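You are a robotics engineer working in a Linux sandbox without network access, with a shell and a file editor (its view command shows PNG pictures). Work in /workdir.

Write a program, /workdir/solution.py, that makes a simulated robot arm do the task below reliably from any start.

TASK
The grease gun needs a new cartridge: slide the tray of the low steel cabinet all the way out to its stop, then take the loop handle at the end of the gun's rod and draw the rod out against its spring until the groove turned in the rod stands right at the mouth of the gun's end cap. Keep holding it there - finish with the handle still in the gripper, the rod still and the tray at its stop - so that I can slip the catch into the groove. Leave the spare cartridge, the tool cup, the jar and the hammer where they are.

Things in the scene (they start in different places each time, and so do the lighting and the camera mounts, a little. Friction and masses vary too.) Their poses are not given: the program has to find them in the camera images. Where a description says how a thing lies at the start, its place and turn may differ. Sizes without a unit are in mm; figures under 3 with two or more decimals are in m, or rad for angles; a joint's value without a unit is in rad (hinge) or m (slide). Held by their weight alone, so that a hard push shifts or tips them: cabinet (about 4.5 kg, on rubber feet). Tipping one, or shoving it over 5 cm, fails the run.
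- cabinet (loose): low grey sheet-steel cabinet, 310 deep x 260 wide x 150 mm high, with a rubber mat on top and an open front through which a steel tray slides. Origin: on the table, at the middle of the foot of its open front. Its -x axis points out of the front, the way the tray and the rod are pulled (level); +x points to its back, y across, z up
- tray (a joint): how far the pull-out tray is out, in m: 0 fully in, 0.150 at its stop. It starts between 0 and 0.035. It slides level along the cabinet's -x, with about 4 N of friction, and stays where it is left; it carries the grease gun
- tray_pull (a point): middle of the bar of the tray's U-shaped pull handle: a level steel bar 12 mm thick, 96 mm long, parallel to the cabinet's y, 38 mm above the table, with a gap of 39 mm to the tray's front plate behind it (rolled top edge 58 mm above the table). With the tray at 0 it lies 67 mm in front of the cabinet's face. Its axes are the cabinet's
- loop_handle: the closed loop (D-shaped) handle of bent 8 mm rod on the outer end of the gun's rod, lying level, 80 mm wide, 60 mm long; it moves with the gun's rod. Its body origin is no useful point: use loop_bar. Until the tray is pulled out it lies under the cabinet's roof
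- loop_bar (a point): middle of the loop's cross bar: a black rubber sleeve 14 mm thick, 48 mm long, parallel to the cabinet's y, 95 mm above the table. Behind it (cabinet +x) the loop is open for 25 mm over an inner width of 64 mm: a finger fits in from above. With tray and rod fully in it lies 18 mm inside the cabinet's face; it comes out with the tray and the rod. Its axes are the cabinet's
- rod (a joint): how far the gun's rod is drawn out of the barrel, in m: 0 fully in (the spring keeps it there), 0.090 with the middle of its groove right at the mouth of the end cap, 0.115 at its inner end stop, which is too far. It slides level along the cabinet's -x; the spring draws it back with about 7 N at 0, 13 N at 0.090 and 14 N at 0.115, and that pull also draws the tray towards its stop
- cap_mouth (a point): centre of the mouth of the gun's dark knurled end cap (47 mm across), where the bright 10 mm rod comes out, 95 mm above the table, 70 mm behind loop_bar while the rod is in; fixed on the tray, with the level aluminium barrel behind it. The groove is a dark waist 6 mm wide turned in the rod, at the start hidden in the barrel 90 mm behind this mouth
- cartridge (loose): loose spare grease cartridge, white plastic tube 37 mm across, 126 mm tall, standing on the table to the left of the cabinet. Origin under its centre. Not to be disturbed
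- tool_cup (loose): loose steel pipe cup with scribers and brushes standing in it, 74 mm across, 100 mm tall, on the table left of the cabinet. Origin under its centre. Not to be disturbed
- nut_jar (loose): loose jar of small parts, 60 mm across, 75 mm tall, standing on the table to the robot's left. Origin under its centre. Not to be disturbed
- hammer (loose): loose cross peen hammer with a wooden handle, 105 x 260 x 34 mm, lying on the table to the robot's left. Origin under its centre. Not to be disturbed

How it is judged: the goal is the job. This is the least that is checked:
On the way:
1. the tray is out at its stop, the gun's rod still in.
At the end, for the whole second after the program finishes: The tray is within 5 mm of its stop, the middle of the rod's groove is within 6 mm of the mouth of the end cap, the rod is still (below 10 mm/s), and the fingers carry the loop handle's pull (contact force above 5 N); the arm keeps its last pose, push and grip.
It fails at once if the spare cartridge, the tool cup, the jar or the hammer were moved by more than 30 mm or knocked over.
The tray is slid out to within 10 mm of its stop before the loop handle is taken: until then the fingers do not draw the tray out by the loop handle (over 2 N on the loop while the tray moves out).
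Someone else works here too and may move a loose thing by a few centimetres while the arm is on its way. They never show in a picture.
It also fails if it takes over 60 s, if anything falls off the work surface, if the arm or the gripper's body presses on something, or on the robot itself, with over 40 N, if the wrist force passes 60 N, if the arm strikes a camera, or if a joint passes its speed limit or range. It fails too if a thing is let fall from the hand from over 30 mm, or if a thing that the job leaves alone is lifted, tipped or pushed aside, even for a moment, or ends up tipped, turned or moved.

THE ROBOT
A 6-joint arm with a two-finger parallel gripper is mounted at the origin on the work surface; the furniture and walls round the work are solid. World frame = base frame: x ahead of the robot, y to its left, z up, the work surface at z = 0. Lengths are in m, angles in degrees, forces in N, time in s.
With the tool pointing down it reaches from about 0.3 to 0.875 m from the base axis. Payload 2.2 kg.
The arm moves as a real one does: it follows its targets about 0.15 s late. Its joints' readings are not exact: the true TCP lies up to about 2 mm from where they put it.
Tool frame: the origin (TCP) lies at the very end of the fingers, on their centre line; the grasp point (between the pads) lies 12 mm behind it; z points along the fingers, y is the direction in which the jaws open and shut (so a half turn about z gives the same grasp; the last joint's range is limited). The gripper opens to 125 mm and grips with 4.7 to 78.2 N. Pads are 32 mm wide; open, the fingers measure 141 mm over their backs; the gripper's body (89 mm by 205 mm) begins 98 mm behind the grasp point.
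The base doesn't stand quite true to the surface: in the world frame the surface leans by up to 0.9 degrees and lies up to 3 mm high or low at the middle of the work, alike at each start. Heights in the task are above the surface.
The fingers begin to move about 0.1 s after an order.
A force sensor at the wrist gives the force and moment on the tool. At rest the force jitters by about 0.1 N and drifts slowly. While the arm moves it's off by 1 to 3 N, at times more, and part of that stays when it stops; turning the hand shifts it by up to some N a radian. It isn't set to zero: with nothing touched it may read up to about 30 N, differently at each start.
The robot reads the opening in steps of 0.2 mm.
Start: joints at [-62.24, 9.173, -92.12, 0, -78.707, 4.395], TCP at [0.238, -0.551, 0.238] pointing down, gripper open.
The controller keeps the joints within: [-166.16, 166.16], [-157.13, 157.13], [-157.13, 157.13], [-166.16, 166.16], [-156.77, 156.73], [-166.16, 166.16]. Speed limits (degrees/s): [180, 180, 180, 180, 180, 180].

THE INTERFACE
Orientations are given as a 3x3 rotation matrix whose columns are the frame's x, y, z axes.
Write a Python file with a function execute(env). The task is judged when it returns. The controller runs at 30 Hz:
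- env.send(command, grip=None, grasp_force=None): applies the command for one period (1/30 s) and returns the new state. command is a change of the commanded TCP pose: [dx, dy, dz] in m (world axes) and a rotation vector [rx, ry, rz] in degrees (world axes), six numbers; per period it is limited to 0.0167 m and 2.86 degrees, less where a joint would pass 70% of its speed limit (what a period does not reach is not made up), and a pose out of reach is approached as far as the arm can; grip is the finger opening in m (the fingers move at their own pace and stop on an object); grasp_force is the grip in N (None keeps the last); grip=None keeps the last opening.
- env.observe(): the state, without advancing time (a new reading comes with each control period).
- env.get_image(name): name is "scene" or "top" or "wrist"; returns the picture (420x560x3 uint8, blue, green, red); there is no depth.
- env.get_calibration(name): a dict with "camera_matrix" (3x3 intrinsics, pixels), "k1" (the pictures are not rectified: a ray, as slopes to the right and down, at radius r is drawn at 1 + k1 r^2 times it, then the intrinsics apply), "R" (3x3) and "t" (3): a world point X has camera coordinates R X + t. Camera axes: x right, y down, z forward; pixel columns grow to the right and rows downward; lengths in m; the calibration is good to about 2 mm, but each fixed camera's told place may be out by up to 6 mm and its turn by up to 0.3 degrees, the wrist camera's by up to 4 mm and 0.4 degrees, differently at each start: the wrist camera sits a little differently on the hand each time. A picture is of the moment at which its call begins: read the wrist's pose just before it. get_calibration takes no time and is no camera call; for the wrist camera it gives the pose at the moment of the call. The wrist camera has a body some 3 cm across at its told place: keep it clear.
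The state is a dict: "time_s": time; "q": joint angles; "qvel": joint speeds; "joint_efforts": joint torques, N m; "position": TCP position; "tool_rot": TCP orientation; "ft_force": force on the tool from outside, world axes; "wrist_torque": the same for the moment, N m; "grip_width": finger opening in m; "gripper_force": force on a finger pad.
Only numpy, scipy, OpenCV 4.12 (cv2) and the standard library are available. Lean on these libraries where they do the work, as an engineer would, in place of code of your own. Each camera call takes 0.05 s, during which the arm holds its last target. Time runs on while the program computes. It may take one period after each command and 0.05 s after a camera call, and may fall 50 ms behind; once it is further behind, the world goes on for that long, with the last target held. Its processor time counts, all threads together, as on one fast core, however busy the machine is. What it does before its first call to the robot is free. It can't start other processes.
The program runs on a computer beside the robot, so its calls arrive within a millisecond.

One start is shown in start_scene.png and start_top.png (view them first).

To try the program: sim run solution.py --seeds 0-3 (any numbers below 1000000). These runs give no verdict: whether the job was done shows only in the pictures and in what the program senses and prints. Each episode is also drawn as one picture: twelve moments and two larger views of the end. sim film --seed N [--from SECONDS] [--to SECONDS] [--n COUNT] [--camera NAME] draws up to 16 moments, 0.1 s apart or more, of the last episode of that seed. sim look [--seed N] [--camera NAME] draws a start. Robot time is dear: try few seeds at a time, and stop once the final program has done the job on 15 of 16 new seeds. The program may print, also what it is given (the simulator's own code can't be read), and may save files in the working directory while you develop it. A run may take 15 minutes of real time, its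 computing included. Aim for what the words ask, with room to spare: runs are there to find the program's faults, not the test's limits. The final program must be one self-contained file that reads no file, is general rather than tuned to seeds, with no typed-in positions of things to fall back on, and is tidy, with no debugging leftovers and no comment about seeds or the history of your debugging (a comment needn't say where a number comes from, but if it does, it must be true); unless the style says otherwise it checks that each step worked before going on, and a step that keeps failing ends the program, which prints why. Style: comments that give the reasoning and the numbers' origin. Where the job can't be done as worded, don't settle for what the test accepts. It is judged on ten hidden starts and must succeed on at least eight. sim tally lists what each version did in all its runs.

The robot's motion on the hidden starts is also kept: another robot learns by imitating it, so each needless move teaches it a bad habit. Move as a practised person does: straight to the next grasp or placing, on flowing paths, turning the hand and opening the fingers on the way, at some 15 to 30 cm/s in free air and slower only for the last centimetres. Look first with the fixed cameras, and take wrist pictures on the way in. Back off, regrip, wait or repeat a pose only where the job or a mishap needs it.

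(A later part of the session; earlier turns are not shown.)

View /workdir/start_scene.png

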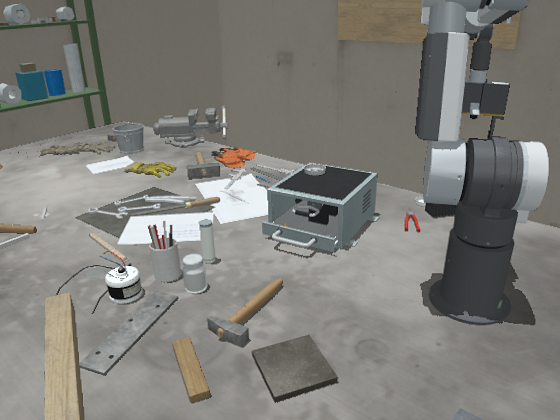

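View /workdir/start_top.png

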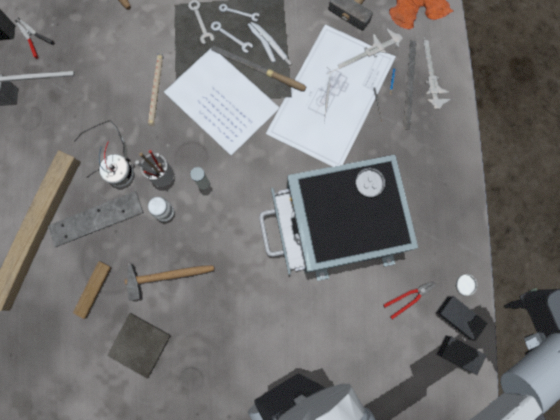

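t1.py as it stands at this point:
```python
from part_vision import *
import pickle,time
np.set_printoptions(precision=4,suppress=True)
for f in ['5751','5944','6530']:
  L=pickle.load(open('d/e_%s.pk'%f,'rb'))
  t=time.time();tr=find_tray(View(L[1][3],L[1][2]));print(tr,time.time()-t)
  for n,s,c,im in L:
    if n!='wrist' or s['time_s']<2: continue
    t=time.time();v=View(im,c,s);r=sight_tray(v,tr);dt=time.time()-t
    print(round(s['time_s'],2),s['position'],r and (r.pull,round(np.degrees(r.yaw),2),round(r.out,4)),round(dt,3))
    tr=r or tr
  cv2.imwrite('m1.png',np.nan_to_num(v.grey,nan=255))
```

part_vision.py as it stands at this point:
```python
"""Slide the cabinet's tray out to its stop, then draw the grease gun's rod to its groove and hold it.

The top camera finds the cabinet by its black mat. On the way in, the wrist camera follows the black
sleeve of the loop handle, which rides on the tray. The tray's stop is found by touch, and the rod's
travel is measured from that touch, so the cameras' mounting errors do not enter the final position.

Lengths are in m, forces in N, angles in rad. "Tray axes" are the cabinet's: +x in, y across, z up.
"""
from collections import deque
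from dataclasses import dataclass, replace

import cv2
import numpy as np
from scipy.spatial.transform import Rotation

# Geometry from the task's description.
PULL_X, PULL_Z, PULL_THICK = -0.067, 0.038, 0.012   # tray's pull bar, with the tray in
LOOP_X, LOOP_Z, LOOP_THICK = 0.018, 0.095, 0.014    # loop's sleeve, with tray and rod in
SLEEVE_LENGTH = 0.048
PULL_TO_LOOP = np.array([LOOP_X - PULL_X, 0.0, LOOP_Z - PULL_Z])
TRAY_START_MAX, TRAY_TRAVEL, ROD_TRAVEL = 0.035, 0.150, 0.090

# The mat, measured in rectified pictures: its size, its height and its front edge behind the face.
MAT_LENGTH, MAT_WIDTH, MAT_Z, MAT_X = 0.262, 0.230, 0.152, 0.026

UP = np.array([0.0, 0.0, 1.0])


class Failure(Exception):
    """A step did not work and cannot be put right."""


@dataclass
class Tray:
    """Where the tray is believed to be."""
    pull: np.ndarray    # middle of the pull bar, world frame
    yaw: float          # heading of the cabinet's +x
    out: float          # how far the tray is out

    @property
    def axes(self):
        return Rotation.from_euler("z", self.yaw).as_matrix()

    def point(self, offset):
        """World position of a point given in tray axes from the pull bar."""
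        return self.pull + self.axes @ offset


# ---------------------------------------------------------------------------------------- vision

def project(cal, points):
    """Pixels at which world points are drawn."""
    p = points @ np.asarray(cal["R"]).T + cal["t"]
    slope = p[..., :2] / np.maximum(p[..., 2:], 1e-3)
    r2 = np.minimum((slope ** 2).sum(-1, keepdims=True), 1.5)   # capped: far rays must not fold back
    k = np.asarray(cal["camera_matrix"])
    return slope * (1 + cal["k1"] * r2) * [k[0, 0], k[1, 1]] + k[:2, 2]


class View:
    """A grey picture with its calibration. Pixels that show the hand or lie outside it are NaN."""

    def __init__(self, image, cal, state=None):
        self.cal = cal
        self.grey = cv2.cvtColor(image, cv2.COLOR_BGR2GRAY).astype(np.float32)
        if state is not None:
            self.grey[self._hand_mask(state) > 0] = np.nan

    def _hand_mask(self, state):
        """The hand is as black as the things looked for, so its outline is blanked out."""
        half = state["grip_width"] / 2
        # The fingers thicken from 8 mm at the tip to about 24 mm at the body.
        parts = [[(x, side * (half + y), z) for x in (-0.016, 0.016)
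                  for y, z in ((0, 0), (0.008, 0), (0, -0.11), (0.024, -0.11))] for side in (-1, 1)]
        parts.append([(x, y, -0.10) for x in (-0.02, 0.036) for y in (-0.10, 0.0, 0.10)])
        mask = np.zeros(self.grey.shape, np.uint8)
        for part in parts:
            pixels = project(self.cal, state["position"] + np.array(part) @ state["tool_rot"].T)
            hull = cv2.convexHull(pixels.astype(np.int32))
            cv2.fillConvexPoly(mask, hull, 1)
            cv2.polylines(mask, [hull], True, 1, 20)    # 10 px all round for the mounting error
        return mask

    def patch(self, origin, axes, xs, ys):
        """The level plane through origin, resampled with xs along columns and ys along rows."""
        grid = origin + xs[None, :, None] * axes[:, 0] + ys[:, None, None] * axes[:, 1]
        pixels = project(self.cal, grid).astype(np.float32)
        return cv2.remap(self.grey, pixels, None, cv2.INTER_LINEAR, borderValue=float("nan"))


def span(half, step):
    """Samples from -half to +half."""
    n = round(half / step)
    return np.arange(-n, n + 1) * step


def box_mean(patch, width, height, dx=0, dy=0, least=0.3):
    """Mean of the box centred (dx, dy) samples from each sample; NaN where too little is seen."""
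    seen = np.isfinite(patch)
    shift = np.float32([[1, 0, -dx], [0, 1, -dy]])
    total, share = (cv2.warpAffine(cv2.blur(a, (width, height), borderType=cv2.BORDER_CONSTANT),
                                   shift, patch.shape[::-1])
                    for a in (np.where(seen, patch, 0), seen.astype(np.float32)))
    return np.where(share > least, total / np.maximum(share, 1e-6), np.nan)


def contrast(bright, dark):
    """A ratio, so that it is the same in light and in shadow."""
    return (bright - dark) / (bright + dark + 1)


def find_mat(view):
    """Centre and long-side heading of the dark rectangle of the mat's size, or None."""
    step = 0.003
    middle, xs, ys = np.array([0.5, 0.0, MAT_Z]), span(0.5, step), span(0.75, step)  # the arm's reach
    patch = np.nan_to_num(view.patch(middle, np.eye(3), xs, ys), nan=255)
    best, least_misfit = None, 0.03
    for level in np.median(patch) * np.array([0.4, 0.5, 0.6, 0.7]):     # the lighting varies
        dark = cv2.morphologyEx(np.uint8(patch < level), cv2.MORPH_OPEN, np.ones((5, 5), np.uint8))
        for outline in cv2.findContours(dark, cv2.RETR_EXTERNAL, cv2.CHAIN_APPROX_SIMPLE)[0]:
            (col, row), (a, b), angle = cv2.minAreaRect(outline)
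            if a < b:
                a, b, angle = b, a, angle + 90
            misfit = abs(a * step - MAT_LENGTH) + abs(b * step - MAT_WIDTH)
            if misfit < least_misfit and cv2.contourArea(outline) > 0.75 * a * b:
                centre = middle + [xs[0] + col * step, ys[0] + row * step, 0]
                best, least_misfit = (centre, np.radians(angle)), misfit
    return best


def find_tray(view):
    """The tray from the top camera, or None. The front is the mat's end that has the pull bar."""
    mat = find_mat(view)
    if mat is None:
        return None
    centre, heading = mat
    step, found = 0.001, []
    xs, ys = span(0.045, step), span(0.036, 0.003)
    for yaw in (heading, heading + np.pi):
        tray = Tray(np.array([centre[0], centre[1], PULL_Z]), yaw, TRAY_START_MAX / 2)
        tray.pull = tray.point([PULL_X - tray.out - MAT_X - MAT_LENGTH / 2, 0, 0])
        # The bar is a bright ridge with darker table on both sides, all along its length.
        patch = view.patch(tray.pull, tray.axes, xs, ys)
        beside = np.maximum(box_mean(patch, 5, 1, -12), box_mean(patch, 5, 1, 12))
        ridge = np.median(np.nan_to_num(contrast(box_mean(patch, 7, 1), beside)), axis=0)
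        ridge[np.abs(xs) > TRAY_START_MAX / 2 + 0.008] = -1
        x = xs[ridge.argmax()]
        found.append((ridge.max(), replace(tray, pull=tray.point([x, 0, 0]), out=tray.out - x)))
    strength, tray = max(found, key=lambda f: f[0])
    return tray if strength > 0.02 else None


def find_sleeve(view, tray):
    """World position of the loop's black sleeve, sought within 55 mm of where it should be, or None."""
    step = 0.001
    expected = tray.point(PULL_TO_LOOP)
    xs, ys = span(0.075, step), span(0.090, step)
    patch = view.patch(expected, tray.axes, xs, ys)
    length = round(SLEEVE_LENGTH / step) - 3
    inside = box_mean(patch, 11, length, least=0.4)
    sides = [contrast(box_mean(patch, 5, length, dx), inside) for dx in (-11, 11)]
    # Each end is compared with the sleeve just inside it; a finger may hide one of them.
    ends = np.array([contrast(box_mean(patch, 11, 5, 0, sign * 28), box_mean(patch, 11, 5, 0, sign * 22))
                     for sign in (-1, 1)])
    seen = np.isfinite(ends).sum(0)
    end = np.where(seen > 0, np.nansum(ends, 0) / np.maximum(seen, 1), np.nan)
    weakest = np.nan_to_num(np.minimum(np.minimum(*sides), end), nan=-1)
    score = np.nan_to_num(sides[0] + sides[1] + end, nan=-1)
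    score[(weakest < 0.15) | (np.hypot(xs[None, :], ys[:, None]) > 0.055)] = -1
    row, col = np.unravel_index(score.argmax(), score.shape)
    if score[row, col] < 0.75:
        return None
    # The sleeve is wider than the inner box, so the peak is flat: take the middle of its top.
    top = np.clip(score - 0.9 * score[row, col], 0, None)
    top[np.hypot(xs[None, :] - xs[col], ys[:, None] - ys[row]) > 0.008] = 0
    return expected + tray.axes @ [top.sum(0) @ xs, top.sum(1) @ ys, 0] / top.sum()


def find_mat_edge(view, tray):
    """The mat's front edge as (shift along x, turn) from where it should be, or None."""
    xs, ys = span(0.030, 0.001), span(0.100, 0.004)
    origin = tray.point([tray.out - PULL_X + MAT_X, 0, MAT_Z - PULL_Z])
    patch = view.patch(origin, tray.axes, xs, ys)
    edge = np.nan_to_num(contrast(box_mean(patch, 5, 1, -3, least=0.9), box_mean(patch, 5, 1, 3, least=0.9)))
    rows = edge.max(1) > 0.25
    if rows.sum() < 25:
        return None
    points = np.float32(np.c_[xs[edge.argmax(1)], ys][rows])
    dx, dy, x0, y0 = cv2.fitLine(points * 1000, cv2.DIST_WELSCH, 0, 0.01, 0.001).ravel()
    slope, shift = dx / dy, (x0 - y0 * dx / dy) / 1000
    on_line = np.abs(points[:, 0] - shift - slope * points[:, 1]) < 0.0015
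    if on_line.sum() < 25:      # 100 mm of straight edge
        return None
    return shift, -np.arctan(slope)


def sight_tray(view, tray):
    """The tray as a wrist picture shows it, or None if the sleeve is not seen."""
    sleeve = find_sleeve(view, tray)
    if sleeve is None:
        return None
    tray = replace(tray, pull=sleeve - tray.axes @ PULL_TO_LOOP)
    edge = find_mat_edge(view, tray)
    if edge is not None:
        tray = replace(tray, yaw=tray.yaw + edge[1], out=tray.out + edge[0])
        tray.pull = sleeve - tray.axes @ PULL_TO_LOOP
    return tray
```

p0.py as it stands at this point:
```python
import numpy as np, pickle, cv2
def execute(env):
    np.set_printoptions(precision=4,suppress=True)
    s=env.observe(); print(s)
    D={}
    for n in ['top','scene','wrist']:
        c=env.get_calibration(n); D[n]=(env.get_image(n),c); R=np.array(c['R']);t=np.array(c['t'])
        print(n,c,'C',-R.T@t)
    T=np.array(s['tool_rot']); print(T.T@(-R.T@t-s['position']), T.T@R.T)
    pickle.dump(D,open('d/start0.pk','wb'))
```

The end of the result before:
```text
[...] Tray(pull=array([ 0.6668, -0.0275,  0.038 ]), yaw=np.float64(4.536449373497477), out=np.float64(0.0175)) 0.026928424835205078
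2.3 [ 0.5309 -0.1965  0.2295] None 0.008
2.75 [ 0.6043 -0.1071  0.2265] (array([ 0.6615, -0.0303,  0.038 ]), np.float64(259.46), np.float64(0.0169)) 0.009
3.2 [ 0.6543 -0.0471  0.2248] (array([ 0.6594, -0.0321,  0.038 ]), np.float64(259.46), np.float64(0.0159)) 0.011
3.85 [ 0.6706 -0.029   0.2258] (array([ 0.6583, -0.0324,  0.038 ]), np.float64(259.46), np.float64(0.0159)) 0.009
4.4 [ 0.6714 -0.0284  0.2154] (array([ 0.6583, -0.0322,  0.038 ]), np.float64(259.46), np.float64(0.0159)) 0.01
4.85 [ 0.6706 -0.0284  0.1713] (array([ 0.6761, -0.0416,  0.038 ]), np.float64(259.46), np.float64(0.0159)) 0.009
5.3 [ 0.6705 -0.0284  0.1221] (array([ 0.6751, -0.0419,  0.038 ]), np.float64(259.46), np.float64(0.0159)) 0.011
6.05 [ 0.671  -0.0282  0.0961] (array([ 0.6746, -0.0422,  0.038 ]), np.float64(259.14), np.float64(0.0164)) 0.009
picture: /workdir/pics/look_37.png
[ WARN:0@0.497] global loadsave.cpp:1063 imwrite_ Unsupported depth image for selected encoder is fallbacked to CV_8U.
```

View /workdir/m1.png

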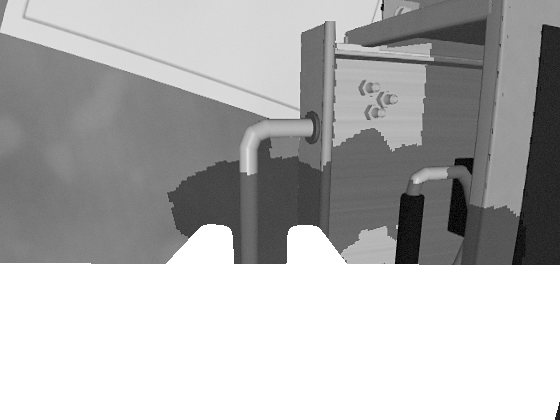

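```bash
cd /workdir; python3 - <<'E'
s=open('part_vision.py').read()
s=s.replace("parts.append([(x, y, -0.10) for x in (-0.02, 0.036) for y in (-0.10, 0.0, 0.10)])","parts.append([(x, y, -0.105) for x in (-0.02, 0.02) for y in (-0.10, 0.0, 0.10)])    # their rail")
s=s.replace("xs, ys = span(0.030, 0.001), span(0.100, 0.004)","xs, ys = span(0.030, 0.0005), span(0.100, 0.004)")
s=s.replace("contrast(box_mean(patch, 5, 1, -3, least=0.9), box_mean(patch, 5, 1, 3, least=0.9))","contrast(box_mean(patch, 7, 1, -4, least=0.9), box_mean(patch, 7, 1, 4, least=0.9))")
s=s.replace("    strength, tray = max(found","    global DBG; DBG=[round(float(f[0]),3) for f in found]\n    strength, tray = max(found")
open('part_vision.py','w').write(s)
E
python3 t1.py 2>/dev/null
cat > t2.py <<'E'
import part_vision as pv
from part_vision import *
import pickle
np.set_printoptions(precision=4,suppress=True)
c=pickle.load(open('d/start0.pk','rb'))['top'][1];T=[]
for f in ['start_top.png']+['pics/look_%d.png'%i for i in list(range(1,12,2))+list(range(14,38))][1:]:
  im=cv2.imread(f);tr=find_tray(View(im,c));print(f,pv.DBG,tr and (tr.pull,round(np.degrees(tr.yaw)%360-270,1),round(tr.out,3)))
  if tr:
    for o in ([0,0,0],[-(.15-tr.out),0,0],[-(.15-tr.out)-.102,.045,.1],[-(.15-tr.out)-.102,-.045,.1]): cv2.circle(im,tuple(project(c,tr.point(o)).astype(int)),2,(0,0,255),-1)
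  T.append(im[80:320,120:480])
cv2.imwrite('m1.png',np.vstack([np.hstack(T[i:i+5]) for i in range(0,30,5)]))
E
python3 t2.py; sed -i '/global DBG/d' part_vision.py
```

View /workdir/m1.png

```text
Tray(pull=array([ 0.5694, -0.0383,  0.038 ]), yaw=np.float64(4.786328019493754), out=np.float64(0.0025000000000000022)) 0.031117677688598633
2.3 [ 0.4628 -0.1936  0.2299] None 0.009
2.75 [ 0.519  -0.1036  0.2274] None 0.008
3.2 [ 0.558  -0.0434  0.2257] (array([ 0.5647, -0.0401,  0.038 ]), np.float64(274.37), np.float64(0.003)) 0.01
3.85 [ 0.57   -0.0248  0.2258] (array([ 0.5631, -0.0409,  0.038 ]), np.float64(274.63), np.float64(0.0028)) 0.009
4.4 [ 0.5708 -0.0242  0.2152] (array([ 0.5632, -0.0409,  0.038 ]), np.float64(274.63), np.float64(0.0028)) 0.009
4.85 [ 0.5701 -0.0242  0.1714] (array([ 0.5637, -0.0419,  0.038 ]), np.float64(274.57), np.float64(0.0024)) 0.009
5.3 [ 0.57   -0.0239  0.1223] (array([ 0.5633, -0.0435,  0.038 ]), np.float64(274.46), np.float64(0.0018)) 0.01
6.05 [ 0.5705 -0.0243  0.0961] (array([ 0.5625, -0.0441,  0.038 ]), np.float64(274.73), np.float64(0.002)) 0.009
Tray(pull=array([ 0.5543, -0.092 ,  0.038 ]), yaw=np.float64(5.300391579835621), out=np.float64(0.005500000000000001)) 0.02734851837158203
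2.3 [ 0.4464 -0.2344  0.2311] None 0.008
2.75 [ 0.4969 -0.1547  0.2275] (array([ 0.5568, -0.098 ,  0.038 ]), np.float64(304.19), np.float64(0.0074)) 0.01
3.2 [ 0.5342 -0.1016  0.2259] (array([ 0.5549, -0.0991,  0.038 ]), np.float64(304.43), np.float64(0.0081)) 0.01
3.85 [ 0.5456 -0.085   0.2256] (array([ 0.5543, -0.0999,  0.038 ]), np.float64(304.55), np.float64(0.008)) 0.01
4.4 [ 0.5467 -0.0845  0.2153] (array([ 0.5544, -0.0999,  0.038 ]), np.float64(304.49), np.float64(0.008)) 0.01
4.85 [ 0.5459 -0.0842  0.1714] (array([ 0.5544, -0.1004,  0.038 ]), np.float64(304.64), np.float64(0.0078)) 0.01
5.3 [ 0.5456 -0.0845  0.1222] (array([ 0.5544, -0.1011,  0.038 ]), np.float64(304.69), np.float64(0.0079)) 0.009
6.05 [ 0.5462 -0.0846  0.0961] (array([ 0.5544, -0.1017,  0.038 ]), np.float64(304.67), np.float64(0.0078)) 0.009
Tray(pull=array([ 0.6668, -0.0275,  0.038 ]), yaw=np.float64(4.536449373497477), out=np.float64(0.0175)) 0.023183822631835938
2.3 [ 0.5309 -0.1965  0.2295] None 0.008
2.75 [ 0.6043 -0.1071  0.2265] (array([ 0.6612, -0.0303,  0.038 ]), np.float64(259.66), np.float64(0.0171)) 0.01
3.2 [ 0.6543 -0.0471  0.2248] (array([ 0.6591, -0.032 ,  0.038 ]), np.float64(259.66), np.float64(0.0161)) 0.01
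3.85 [ 0.6706 -0.029   0.2258] (array([ 0.658 , -0.0324,  0.038 ]), np.float64(259.66), np.float64(0.0161)) 0.01
4.4 [ 0.6714 -0.0284  0.2154] (array([ 0.6581, -0.0322,  0.038 ]), np.float64(259.59), np.float64(0.0161)) 0.01
4.85 [ 0.6706 -0.0284  0.1713] (array([ 0.676 , -0.0416,  0.038 ]), np.float64(259.49), np.float64(0.0161)) 0.01
5.3 [ 0.6705 -0.0284  0.1221] (array([ 0.6751, -0.0419,  0.038 ]), np.float64(259.49), np.float64(0.0161)) 0.01
6.05 [ 0.671  -0.0282  0.0961] (array([ 0.6747, -0.0425,  0.038 ]), np.float64(259.24), np.float64(0.0162)) 0.01
start_top.png [0.003, 0.116] (array([0.532 , 0.1223, 0.038 ]), np.float64(11.6), np.float64(0.02))
pics/look_3.png [-0.003, 0.108] (array([ 0.5902, -0.0771,  0.038 ]), np.float64(35.1), np.float64(0.008))
pics/look_5.png [0.004, 0.151] (array([ 0.6835, -0.0102,  0.038 ]), np.float64(-8.1), np.float64(0.014))
pics/look_7.png [-0.003, 0.108] (array([0.6454, 0.0194, 0.038 ]), np.float64(5.5), np.float64(0.028))
pics/look_9.png [0.009, 0.107] (array([0.672 , 0.0975, 0.038 ]), np.float64(7.4), np.float64(0.031))
pics/look_11.png [-0.002, 0.082] (array([0.5845, 0.0949, 0.038 ]), np.float64(36.3), np.float64(0.02))
pics/look_14.png [0.003, 0.117] (array([0.6388, 0.0701, 0.038 ]), np.float64(16.2), np.float64(0.022))
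pics/look_15.png [0.001, 0.089] (array([0.6235, 0.0956, 0.038 ]), np.float64(23.8), np.float64(0.007))
pics/look_16.png [-0.007, 0.133] (array([ 0.5757, -0.036 ,  0.038 ]), np.float64(32.8), np.float64(-0.001))
pics/look_17.png [0.001, 0.153] (array([ 0.679 , -0.1539,  0.038 ]), np.float64(1.1), np.float64(0.02))
pics/look_18.png [0.008, 0.116] (array([ 0.5366, -0.1159,  0.038 ]), np.float64(28.4), np.float64(0.007))
pics/look_19.png [-0.002, 0.13] (array([0.4746, 0.003 , 0.038 ]), np.float64(22.9), np.float64(0.007))
pics/look_20.png [0.006, 0.134] (array([0.6348, 0.0449, 0.038 ]), np.float64(23.2), np.float64(0.024))
pics/look_21.png [-0.003, 0.127] (array([ 0.6052, -0.0037,  0.038 ]), np.float64(20.9), np.float64(0.024))
pics/look_22.png [0.006, 0.1] (array([ 0.5189, -0.0087,  0.038 ]), np.float64(44.4), np.float64(0.03))
pics/look_23.png [0.004, 0.127] (array([0.6818, 0.0341, 0.038 ]), np.float64(-14.0), np.float64(0.028))
pics/look_24.png [-0.002, 0.102] (array([ 0.5337, -0.0231,  0.038 ]), np.float64(20.2), np.float64(0.003))
pics/look_25.png [-0.009, 0.131] (array([ 0.6558, -0.122 ,  0.038 ]), np.float64(-7.1), np.float64(0.016))
pics/look_26.png [-0.004, 0.095] (array([ 0.6015, -0.0139,  0.038 ]), np.float64(10.2), np.float64(0.014))
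pics/look_27.png [0.002, 0.127] (array([0.6267, 0.1006, 0.038 ]), np.float64(7.6), np.float64(-0.005))
pics/look_28.png [-0.006, 0.141] (array([ 0.5629, -0.1083,  0.038 ]), np.float64(35.7), np.float64(0.015))
pics/look_29.png [0.001, 0.102] (array([ 0.678 , -0.0004,  0.038 ]), np.float64(-1.4), np.float64(0.015))
pics/look_30.png [-0.003, 0.133] (array([ 0.4588, -0.0739,  0.038 ]), np.float64(40.6), np.float64(-0.001))
pics/look_31.png [-0.004, 0.164] (array([0.6876, 0.0789, 0.038 ]), np.float64(10.7), np.float64(0.019))
pics/look_32.png [0.007, 0.096] (array([0.5834, 0.0118, 0.038 ]), np.float64(30.6), np.float64(0.012))
pics/look_33.png [0.002, 0.122] (array([ 0.7114, -0.0204,  0.038 ]), np.float64(-3.6), np.float64(0.001))
pics/look_34.png [0.002, 0.105] (array([ 0.5828, -0.0531,  0.038 ]), np.float64(18.9), np.float64(0.027))
pics/look_35.png [-0.005, 0.132] (array([0.6865, 0.0691, 0.038 ]), np.float64(-3.3), np.float64(0.023))
pics/look_36.png [0.0, 0.152] (array([ 0.6376, -0.0481,  0.038 ]), np.float64(21.6), np.float64(0.008))
pics/look_37.png [0.001, 0.152] (array([ 0.6444, -0.019 ,  0.038 ]), np.float64(0.8), np.float64(0.006))
```

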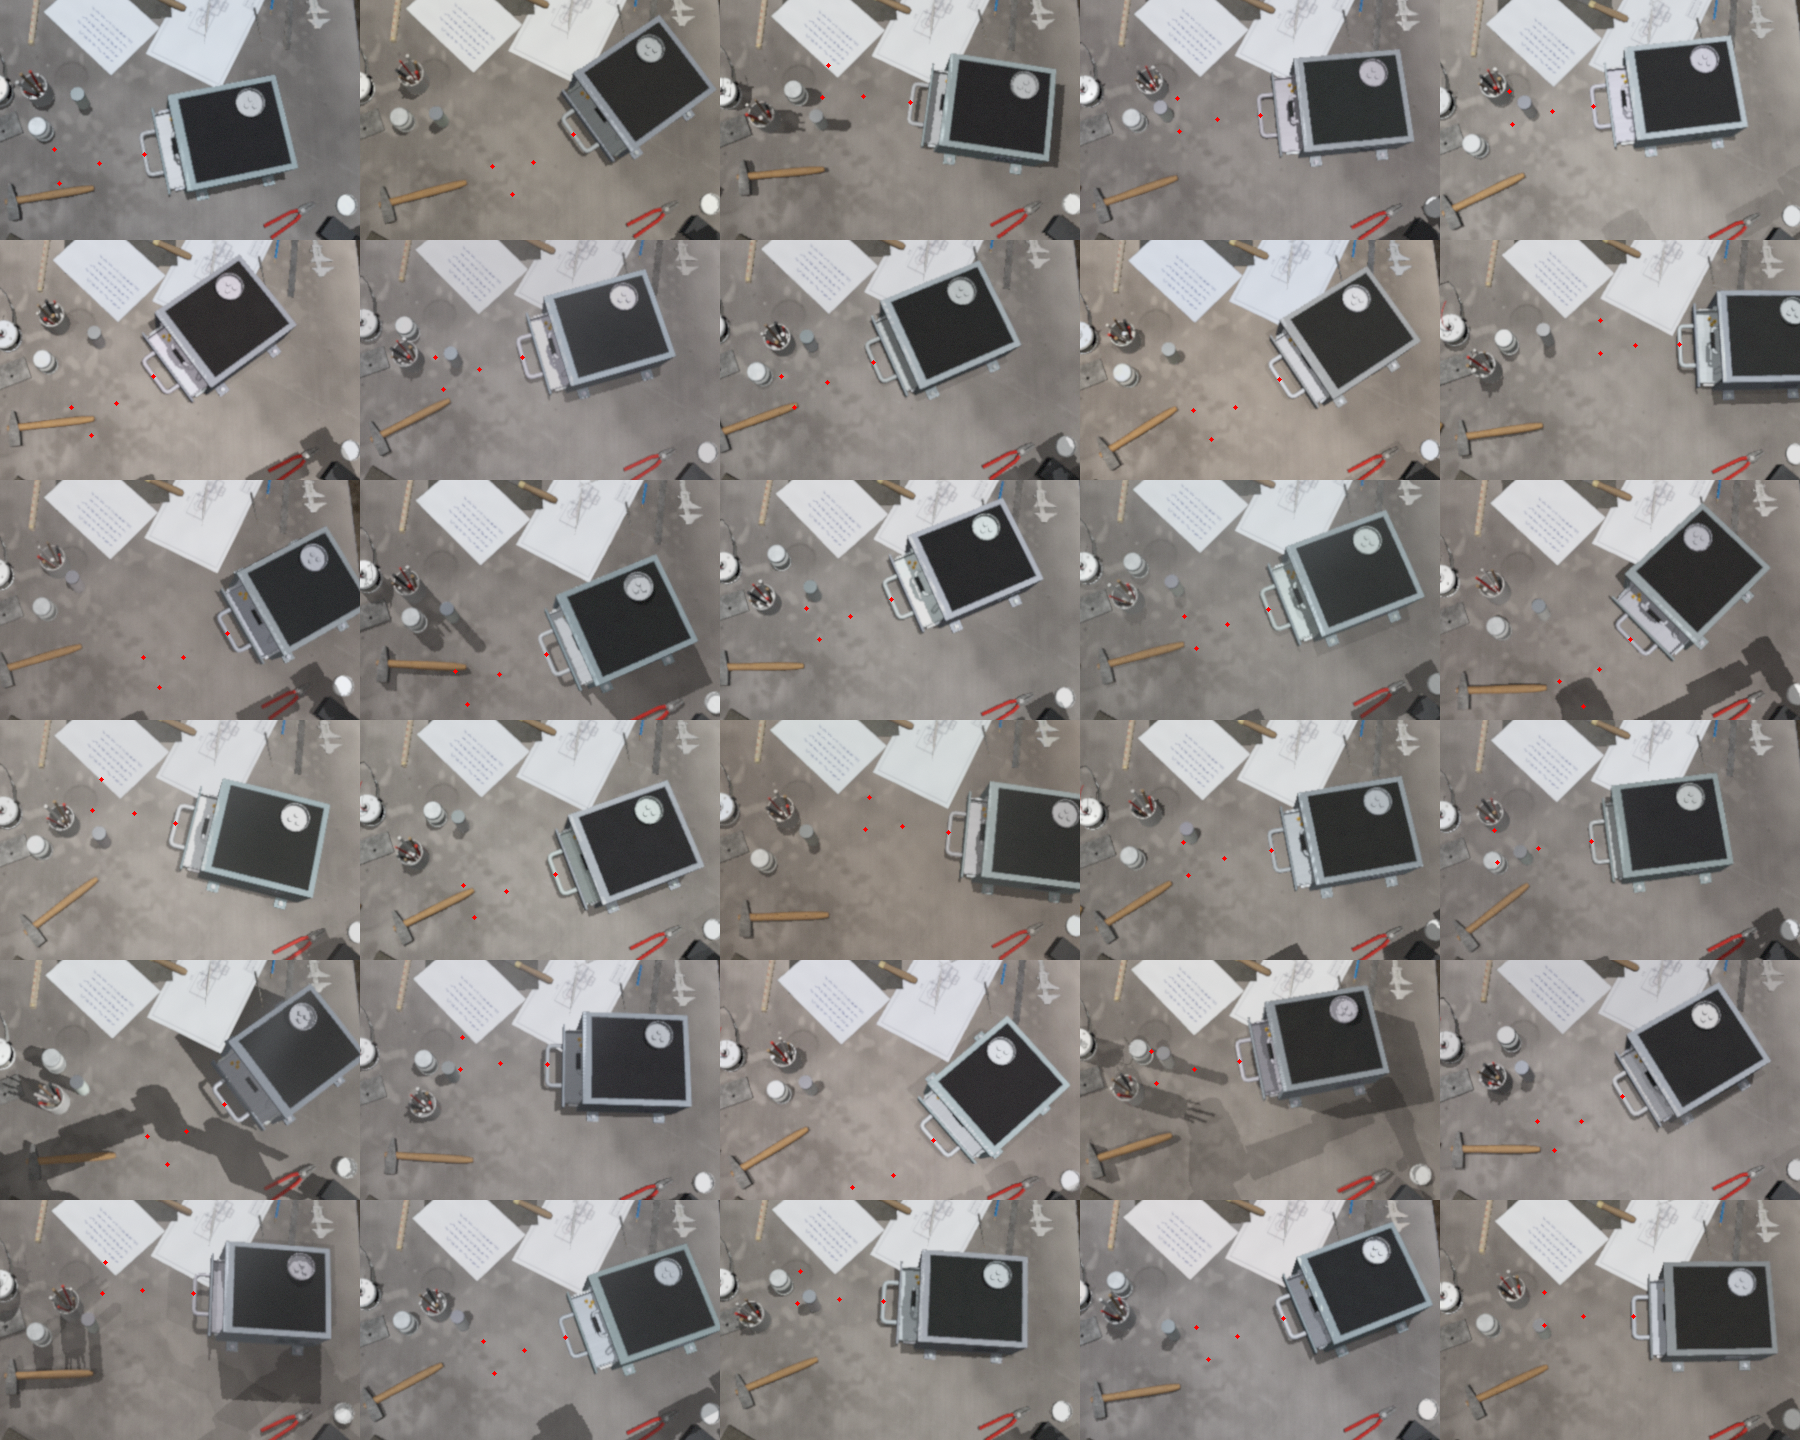

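```bash
cd /workdir; cat > part_motion.py <<'E'


# ---------------------------------------------------------------------------------------- motion

PERIOD, LAG = 1 / 30, 0.15          # the controller's period, and how late the arm follows
MAX_STEP, MAX_TURN = 0.016, np.radians(2.7)     # just inside the controller's limits per period
ACCEL = 0.6                         # m/s^2: full speed in under half a second
GRASP_DEPTH = 0.012                 # the grasp point lies this far behind the TCP


def limited(vector, most):
    return vector * min(1.0, most / max(np.linalg.norm(vector), 1e-12))


def hand_rotation(yaw, lean):
    """Jaws along the cabinet's x, camera on its +y side, wrist leaning out from the cabinet."""
    down = np.array([[0.0, 1.0, 0.0], [1.0, 0.0, 0.0], [0.0, 0.0, -1.0]])
    return Rotation.from_euler("ZY", [yaw, -lean]) * Rotation.from_matrix(down)


class Arm:
    """Takes absolute targets for the grasp point and turns them into the controller's steps."""

    def __init__(self, env):
        self.env = env
        self.state = env.observe()
        self.target, self.rotation = self.position, Rotation.from_matrix(self.state["tool_rot"])
        self.sent = deque(maxlen=12)    # recent (time, TCP target, rotation)
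        self.force_zero = np.array(self.state["ft_force"])

    @property
    def time(self):
        return self.state["time_s"]

    @property
    def position(self):
        return self.state["position"] - GRASP_DEPTH * self.state["tool_rot"][:, 2]

    @property
    def force(self):
        return self.state["ft_force"] - self.force_zero

    def move(self, target, rotation=None, grip=None, grasp_force=None):
        """One period towards the target."""
        rotation = self.rotation if rotation is None else rotation
        turn = limited((rotation * self.rotation.inv()).as_rotvec(), MAX_TURN)
        tcp = self.target + self.rotation.apply(GRASP_DEPTH * UP)
        self.rotation = Rotation.from_rotvec(turn) * self.rotation
        tip = self.rotation.apply(GRASP_DEPTH * UP)
        step = limited(target + tip - tcp, MAX_STEP)
        self.target = tcp + step - tip
        self.state = self.env.send(np.r_[step, np.degrees(turn)], grip=grip, grasp_force=grasp_force)
        self.sent.append((self.time, self.target, self.rotation))

    def trim(self):
        """While nothing is touched, follow the force sensor's zero and the controller's true target.

        Commands are relative, and the arm starts some 8 mm off its own target, so the sum of the
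        steps is slowly drawn to where the arm is seen to arrive one lag later.
        """
        self.force_zero += 0.08 * self.force
        times = [s[0] for s in self.sent]
        then = self.time - LAG
        if times[0] > then:
            return
        i = np.searchsorted(times, then, side="right") - 1
        (t0, p0, r0), (t1, p1, r1) = self.sent[i], self.sent[i + 1]
        share = (then - t0) / (t1 - t0)
        due = Rotation.from_rotvec(share * (r1 * r0.inv()).as_rotvec()) * r0
        shift = 0.04 * (self.position - (p0 + share * (p1 - p0)))
        turn = Rotation.from_rotvec(
            0.04 * (Rotation.from_matrix(self.state["tool_rot"]) * due.inv()).as_rotvec())
        self.target, self.rotation = self.target + shift, turn * self.rotation
        self.sent = deque(((t, p + shift, turn * r) for t, p, r in self.sent), self.sent.maxlen)

    def look(self, camera):
        cal = self.env.get_calibration(camera)
        view = View(self.env.get_image(camera), cal, self.state if camera == "wrist" else None)
        self.state = self.env.observe()
        return view


class Pace:
    """Distance covered along a path, by the clock, so that pictures do not break the flow."""

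    def __init__(self, arm):
        self.arm, self.clock = arm, arm.time - PERIOD
        self.done = self.speed = self.dt = 0.0

    def advance(self, end, fast, slow=0.0, slow_from=0.0):
        """Go on towards `end`, at `fast` until `slow_from` before it and at `slow` from there."""
        self.dt, self.clock = min(self.arm.time - self.clock, 0.1), self.arm.time
        left = max(end - self.done, 0.0)
        self.speed = min(fast, self.speed + ACCEL * self.dt, np.sqrt(ACCEL * left),
                         np.sqrt(slow ** 2 + ACCEL * max(left - slow_from, 0.0)))
        self.done += min(self.speed * self.dt, left)
        return self.done


class Path:
    """A polyline with its corners rounded off over `blend`, looked up by distance."""

    def __init__(self, corners, blend):
        corners = np.array(corners, float)
        u = np.linspace(0, 1, 20)[:, None]
        points = [corners[:1]]
        for before, corner, after in zip(corners, corners[1:], corners[2:]):
            a, b = (corner + limited(0.5 * (p - corner), blend) for p in (before, after))
            points.append((1 - u) ** 2 * a + 2 * u * (1 - u) * corner + u ** 2 * b)
        self.points = np.vstack(points + [corners[-1:]])
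        self.marks = np.r_[0, np.cumsum(np.linalg.norm(np.diff(self.points, axis=0), axis=1))]
        self.length = self.marks[-1]

    def at(self, distance):
        return np.array([np.interp(distance, self.marks, c) for c in self.points.T])


def give_way(force, free):
    """One period's yielding to the part of each force component beyond `free`."""
    return YIELD * PERIOD * (force - np.clip(force, -free, free))


# ---------------------------------------------------------------------------------------- the job

TRIES = 3
YIELD = 0.0007          # m/s per N
BUMP = 10.0             # N: well above the 1 to 3 N by which the sensor is off in motion
LOOK_EVERY = 0.22       # s between wrist pictures on the way in
GATE = 0.045            # this far from a grasp the fingertips are still above all they could hit
FINAL_LEAN = np.radians(-8)


@dataclass
class Handle:
    name: str
    offset: np.ndarray  # from the pull bar, tray axes
    thickness: float
    opening: float      # puts the 8 mm inner finger in the middle of the gap behind the bar
    grip: float


# A light grip lets the pull bar turn between the pads; the loop is held at three times its pull.
PULL = Handle("tray's pull", np.zeros(3), PULL_THICK, 0.042, 15.0)
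LOOP = Handle("loop handle", PULL_TO_LOOP, LOOP_THICK, 0.030, 40.0)


def lean_for(out):
    """The hand's lean on the pull bar with the tray this far out.

    The gripper's body reaches 102 mm to either side of the bar, 136 mm above the table when upright.
    With the tray in, it must lean out to clear the 150 mm roof by some 15 mm. That lowers its outer
    end below the 126 mm cartridge, so it straightens as soon as the roof allows, while that end is
    still over the tray's own track. It ends leaning in a little, which lifts the outer end further.
    """
    return np.interp(out, [0.0, 0.060, 0.120], [np.radians(20), 0.0, FINAL_LEAN])


def reach(arm, tray, handle, lean, corners, blend, speed, sight):
    """Bring the open fingers round a handle in one move, steering by wrist pictures.

    `corners` are the path's corners in tray axes from the handle. `sight` turns a picture into a
    new belief about the tray. Returns the last belief, and whether the hand arrived untouched.
    """
    aim, aim_yaw = tray.point(handle.offset), tray.yaw
    path = Path([tray.axes.T @ (arm.target - aim), *corners, np.zeros(3)], blend)
    unturned = (arm.rotation * hand_rotation(tray.yaw, lean).inv()).as_rotvec()
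    pace = Pace(arm)
    looked = seen = -np.inf
    waited, committed = 0.0, False
    while pace.done < path.length:
        left = path.length - pace.done
        if not committed and left < 0.30 and arm.time - looked >= LOOK_EVERY:
            looked = arm.time
            sighting = sight(arm.look("wrist"), tray)
            if sighting is not None:
                tray, seen = sighting, looked
        # The last stretch is only entered lined up with a fresh sighting.
        miss = tray.point(handle.offset) - aim
        ready = np.linalg.norm(miss) < 0.004 and arm.time - seen < 2.5 * LOOK_EVERY
        committed = committed or (ready and left < GATE - 0.015)
        pace.advance(path.length - (0.0 if ready or committed else GATE), speed, 0.06, 0.02)
        waited += pace.dt * (pace.speed == 0)
        if waited > 1.5:
            raise Failure("the wrist camera does not find the loop handle's sleeve")
        ease = min(7 * pace.dt, 1.0)
        aim = aim + limited(ease * miss, 0.15 * pace.dt)
        aim_yaw += ease * (tray.yaw - aim_yaw)
        # The hand has turned by the time it starts to come down.
        u = min(pace.done / max(path.length - 0.15, 0.5 * path.length), 1.0)
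        rotation = Rotation.from_rotvec((1 - u * u * (3 - 2 * u)) * unturned) * hand_rotation(aim_yaw, lean)
        arm.move(aim + Rotation.from_euler("z", aim_yaw).apply(path.at(pace.done)), rotation, handle.opening)
        if np.linalg.norm(arm.force) > BUMP:
            return tray, False
        if not committed:
            arm.trim()
    return tray, True


def close_on(arm, handle):
    """Shut the fingers, letting the bar centre the hand. True if they stop on the bar."""
    start, widths = arm.time, deque(maxlen=3)
    while arm.time - start < 1.5:
        arm.move(arm.target + give_way(arm.force, 6.0), grip=0.0, grasp_force=handle.grip)
        widths.append(arm.state["grip_width"])
        if arm.time - start > 0.2 and np.ptp(widths) < 0.0003 and arm.state["gripper_force"] > handle.grip / 2:
            if holds(arm, handle):
                return True
    return False


def holds(arm, handle):
    return abs(arm.state["grip_width"] - handle.thickness) < 0.003


def back_off(arm, handle):
    """After a bump or a miss: open and draw back along the fingers, clear of the handle."""
    start, back = arm.position, -arm.state["tool_rot"][:, 2]
    arm.move(start, grip=handle.opening)
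    while arm.state["grip_width"] < handle.thickness + 0.008 and arm.state["gripper_force"] > 1:
        arm.move(start)
    pace, distance = Pace(arm), 0.08
    while pace.done < distance:
        arm.move(start + back * pace.advance(distance, 0.15))


def take(arm, tray, handle, lean, corners, blend, speed, sight):
    """Grasp a handle, trying again after a mishap. Returns the belief about the tray."""
    for _ in range(TRIES):
        tray, arrived = reach(arm, tray, handle, lean, corners, blend, speed, sight)
        if arrived and close_on(arm, handle):
            return tray
        print(f"missed the {handle.name}" if arrived else f"bumped on the way to the {handle.name}")
        back_off(arm, handle)
        corners, speed = [], 0.08
    raise Failure(f"could not take hold of the {handle.name}")


def take_pull(arm, tray):
    lean = lean_for(tray.out - 0.005)   # the top camera reads the tray's travel to about 5 mm
    # Over the roof and the tin on it at about the start's height, then down along the fingers.
    apex = 0.195 * np.array([-np.tan(lean), 0.0, 1.0])
    sighted = take(arm, tray, PULL, lean, [apex], 0.12, 0.28, sight_tray)
    # The grasp tells the bar's place along x better than the camera.
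    return replace(sighted, pull=arm.position), lean


def slide_out(arm, tray, first_lean):
    """Draw the tray out until its stop is felt. Returns the tray as it stands there."""
    axes, start = tray.axes, arm.target
    expected = TRAY_TRAVEL - tray.out
    early, late = 0.007, 0.012      # the stop is felt for this far either side of where it should be
    pace, aside, drags = Pace(arm), np.zeros(3), []
    while True:
        done = pace.advance(expected + late, 0.16, 0.02, early + late)
        force = axes.T @ arm.force
        aside += give_way(force, 3.0) * [0, 1, 1]
        arm.move(start + axes @ (aside - [done, 0, 0]),
                 hand_rotation(tray.yaw, min(first_lean, lean_for(tray.out + done))))
        pull = axes[:, 0] @ arm.force
        travel = axes[:, 0] @ (tray.pull - arm.position)
        if not holds(arm, PULL):
            raise Failure("the tray's pull slipped out of the fingers")
        if travel < expected - late:
            drags.append(pull)
            if pull > 22:
                arm.move(arm.position)
                raise Failure(f"the tray jams {1000 * (expected - travel):.0f} mm before its stop")
        elif pull > np.median(drags[-10:]) + 6:
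            return Tray(arm.position, tray.yaw, TRAY_TRAVEL)
        elif travel > expected + late - 0.001:
            raise Failure("the tray's stop was not felt")


def take_loop(arm, tray):
    """From the pull bar over to the loop handle. Returns the tray, still at its stop."""
    # Ease the pull off and let go; the fingers need a moment before the hand may rise.
    arm.move(tray.pull, grip=LOOP.opening)
    first = find_sleeve(arm.look("wrist"), tray)
    start = arm.time
    while arm.state["grip_width"] < PULL_THICK + 0.004:
        arm.move(tray.pull)
        if arm.time - start > 1.0:
            raise Failure("the fingers do not open")
    if first is None:
        raise Failure("the loop handle is not seen behind the tray's pull")

    def sight(view, belief):
        """Touch places the loop best; pictures only overrule it if the cabinet has been moved."""
        sleeve = find_sleeve(view, replace(belief, pull=belief.pull + first - tray.point(PULL_TO_LOOP)))
        if sleeve is None:
            return None
        moved = sleeve - first
        print("   sleeve", np.round(1000 * tray.axes.T @ moved, 1), np.round(1000 * tray.axes.T @ (first - tray.point(PULL_TO_LOOP)), 1))
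        return tray if np.linalg.norm(moved) < 0.008 else replace(tray, pull=tray.pull + moved)

    # Up off the pull bar, across with the fingertips well above the sleeve, and down along them.
    along = np.array([-np.tan(FINAL_LEAN), 0.0, 1.0])
    corners = [0.105 * along - PULL_TO_LOOP, 0.048 * along]
    return take(arm, tray, LOOP, FINAL_LEAN, corners, 0.045, 0.20, sight)


def draw_rod(arm, tray):
    """Draw the rod out to its groove, settle there and check the hold."""
    axes, start = tray.axes, arm.target
    rest = tray.point(PULL_TO_LOOP)

    def drawn(point):
        return axes[:, 0] @ (rest - point)

    pace, aside, distance = Pace(arm), np.zeros(3), ROD_TRAVEL - drawn(start)
    settling = 0.0
    while settling < 2.0:
        done = pace.advance(distance, 0.12, 0.03, 0.005)
        aside += give_way(axes.T @ arm.force, 4.0) * [0, 1, 1]
        short = ROD_TRAVEL - drawn(arm.position)
        settling += PERIOD * (done >= distance)
        if settling > 2 * LAG:
            if abs(short) < 0.0005:
                break
            aside[0] -= 0.1 * short     # make up what the arm gives under the spring's load
        arm.move(start + axes @ (aside - [done, 0, 0]))
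        pull = axes[:, 0] @ arm.force
        if not holds(arm, LOOP):
            raise Failure("the loop handle slipped out of the fingers")
        if pull > 25:       # nearly twice the spring's pull
            arm.move(arm.position)
            raise Failure(f"the rod jams {1000 * short:.0f} mm before its groove")
    else:
        raise Failure("the arm does not settle at the groove")
    if pull < 7:
        raise Failure(f"the fingers feel only {pull:.1f} N of the spring's 13 N")
    print(f"holding the rod {1000 * drawn(arm.position):.1f} mm out against {pull:.1f} N")


def execute(env):
    cv2.setNumThreads(1)
    arm = Arm(env)
    try:
        for _ in range(TRIES):
            tray = find_tray(arm.look("top"))
            if tray is not None:
                break
        else:
            raise Failure("the top camera does not find the cabinet")
        tray, lean = take_pull(arm, tray)
        tray = slide_out(arm, tray, lean)
        tray = take_loop(arm, tray)
        draw_rod(arm, tray)
    except Failure as failure:
        print(f"stopped: {failure}")
E
cat > part_dev.py <<'E'

import pickle
_execute=execute
class Log:
    def __init__(s,env): s.e=env;s.S=[];s.I=[]
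    def observe(s): return s.e.observe()
    def get_calibration(s,n): return s.e.get_calibration(n)
    def get_image(s,n):
        st=s.e.observe();c=s.e.get_calibration(n);im=s.e.get_image(n);s.I.append((n,st,c,im));return im
    def send(s,c,grip=None,grasp_force=None):
        st=s.e.send(c,grip=grip,grasp_force=grasp_force);s.S.append((np.array(c),grip,st));return st
EV=[]
def wrap(name):
    f=globals()[name]
    def g(arm,*a):
        global ARM; ARM=arm
        r=f(arm,*a); t=r[0] if isinstance(r,tuple) else r
        EV.append((name,arm.time,(t.pull,t.yaw,t.out) if isinstance(t,Tray) else t,arm.position,arm.target,arm.force))
        if isinstance(t,Tray):
            global TR; TR=t
            print(name,round(arm.time,2),np.round(t.pull,4),round(np.degrees(t.yaw)%360-270,2),'out',round(t.out,4),'tgt-pos',np.round(1e3*t.axes.T@(arm.target-arm.position),1),'F',np.round(t.axes.T@arm.force,1),'w',round(arm.state['grip_width'],4))
        return r
    globals()[name]=g
for n in ['reach','take_pull','slide_out','take_loop','draw_rod']: wrap(n)
def execute(env):
    L=Log(env);_execute(L);print('end',ARM.time)
    for i in range(30): ARM.move(ARM.target)
    print('after 1s',round(1e3*TR.axes[:,0]@(TR.point(PULL_TO_LOOP)-ARM.position),1),np.round(TR.axes.T@ARM.force,1))
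    for n in('top','scene','wrist'):L.get_image(n)
    if VERIFY:
        p=ARM.target.copy()
        for i in range(40): ARM.move(p,hand_rotation(TR.yaw,FINAL_LEAN+np.radians(22)*min(1,i/28)))
        L.get_image('wrist')
    key=int(1e4*EV[0][2][0][0])
    print('key',key);pickle.dump((L.S,L.I,EV),open('d/r_%d.pk'%key,'wb'))
VERIFY=True
E
cat > mk.sh <<'E'
cat part_vision.py part_motion.py > solution.py; cat solution.py part_dev.py > dev.py
E
sh mk.sh; sim run dev.py --seeds 0
```

```text
seed 0: ran (13.93 s)
  peaks (forces smoothed over 0.04 s; joint_speed as a share of its limit): {'wrist_N': 15.2, 'joint_speed': 0.35}
  printed:
    reach 3.77 [ 0.563  -0.0441  0.038 ] 4.61 out 0.0018 tgt-pos [-0.7 -0.2 -5.4] F [ 0.9 -0.4 -0.2] w 0.042
    take_pull 4.1 [ 0.5628 -0.0447  0.0364] 4.61 out 0.0018 tgt-pos [-0.7  0.3  1.5] F [-4.9  0.2 -7.3] w 0.0116
    slide_out 6.17 [0.5505 0.1068 0.0364] 4.61 out 0.15 tgt-pos [-7.9  0.6 -0.1] F [11.6  0.8 -2.8] w 0.0116
       sleeve [-0.2  0.   0. ] [3.5 8.  0. ]
       sleeve [-0.6 -4.9  0. ] [3.5 8.  0. ]
       sleeve [-1.1 -7.6  0. ] [3.5 8.  0. ]
       sleeve [-1.7 -7.   0. ] [3.5 8.  0. ]
    reach 7.9 [0.5505 0.1068 0.0364] 4.61 out 0.15 tgt-pos [-2.4  0.1 -5.3] F [-0.6  0.1 -0. ] w 0.0299
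    take_loop 8.17 [0.5505 0.1068 0.0364] 4.61 out 0.15 tgt-pos [-0.4  0.5 -0.4] F [-2.3 -1.5  2.1] w 0.0134
    holding the rod 89.6 mm out against 13.3 N
    end 10.1
    after 1s 90.2 [13.4  0.1  0.3]
    key 5630
seed 0 drawn, picture: /workdir/pics/film_5_0.png
1 run
```

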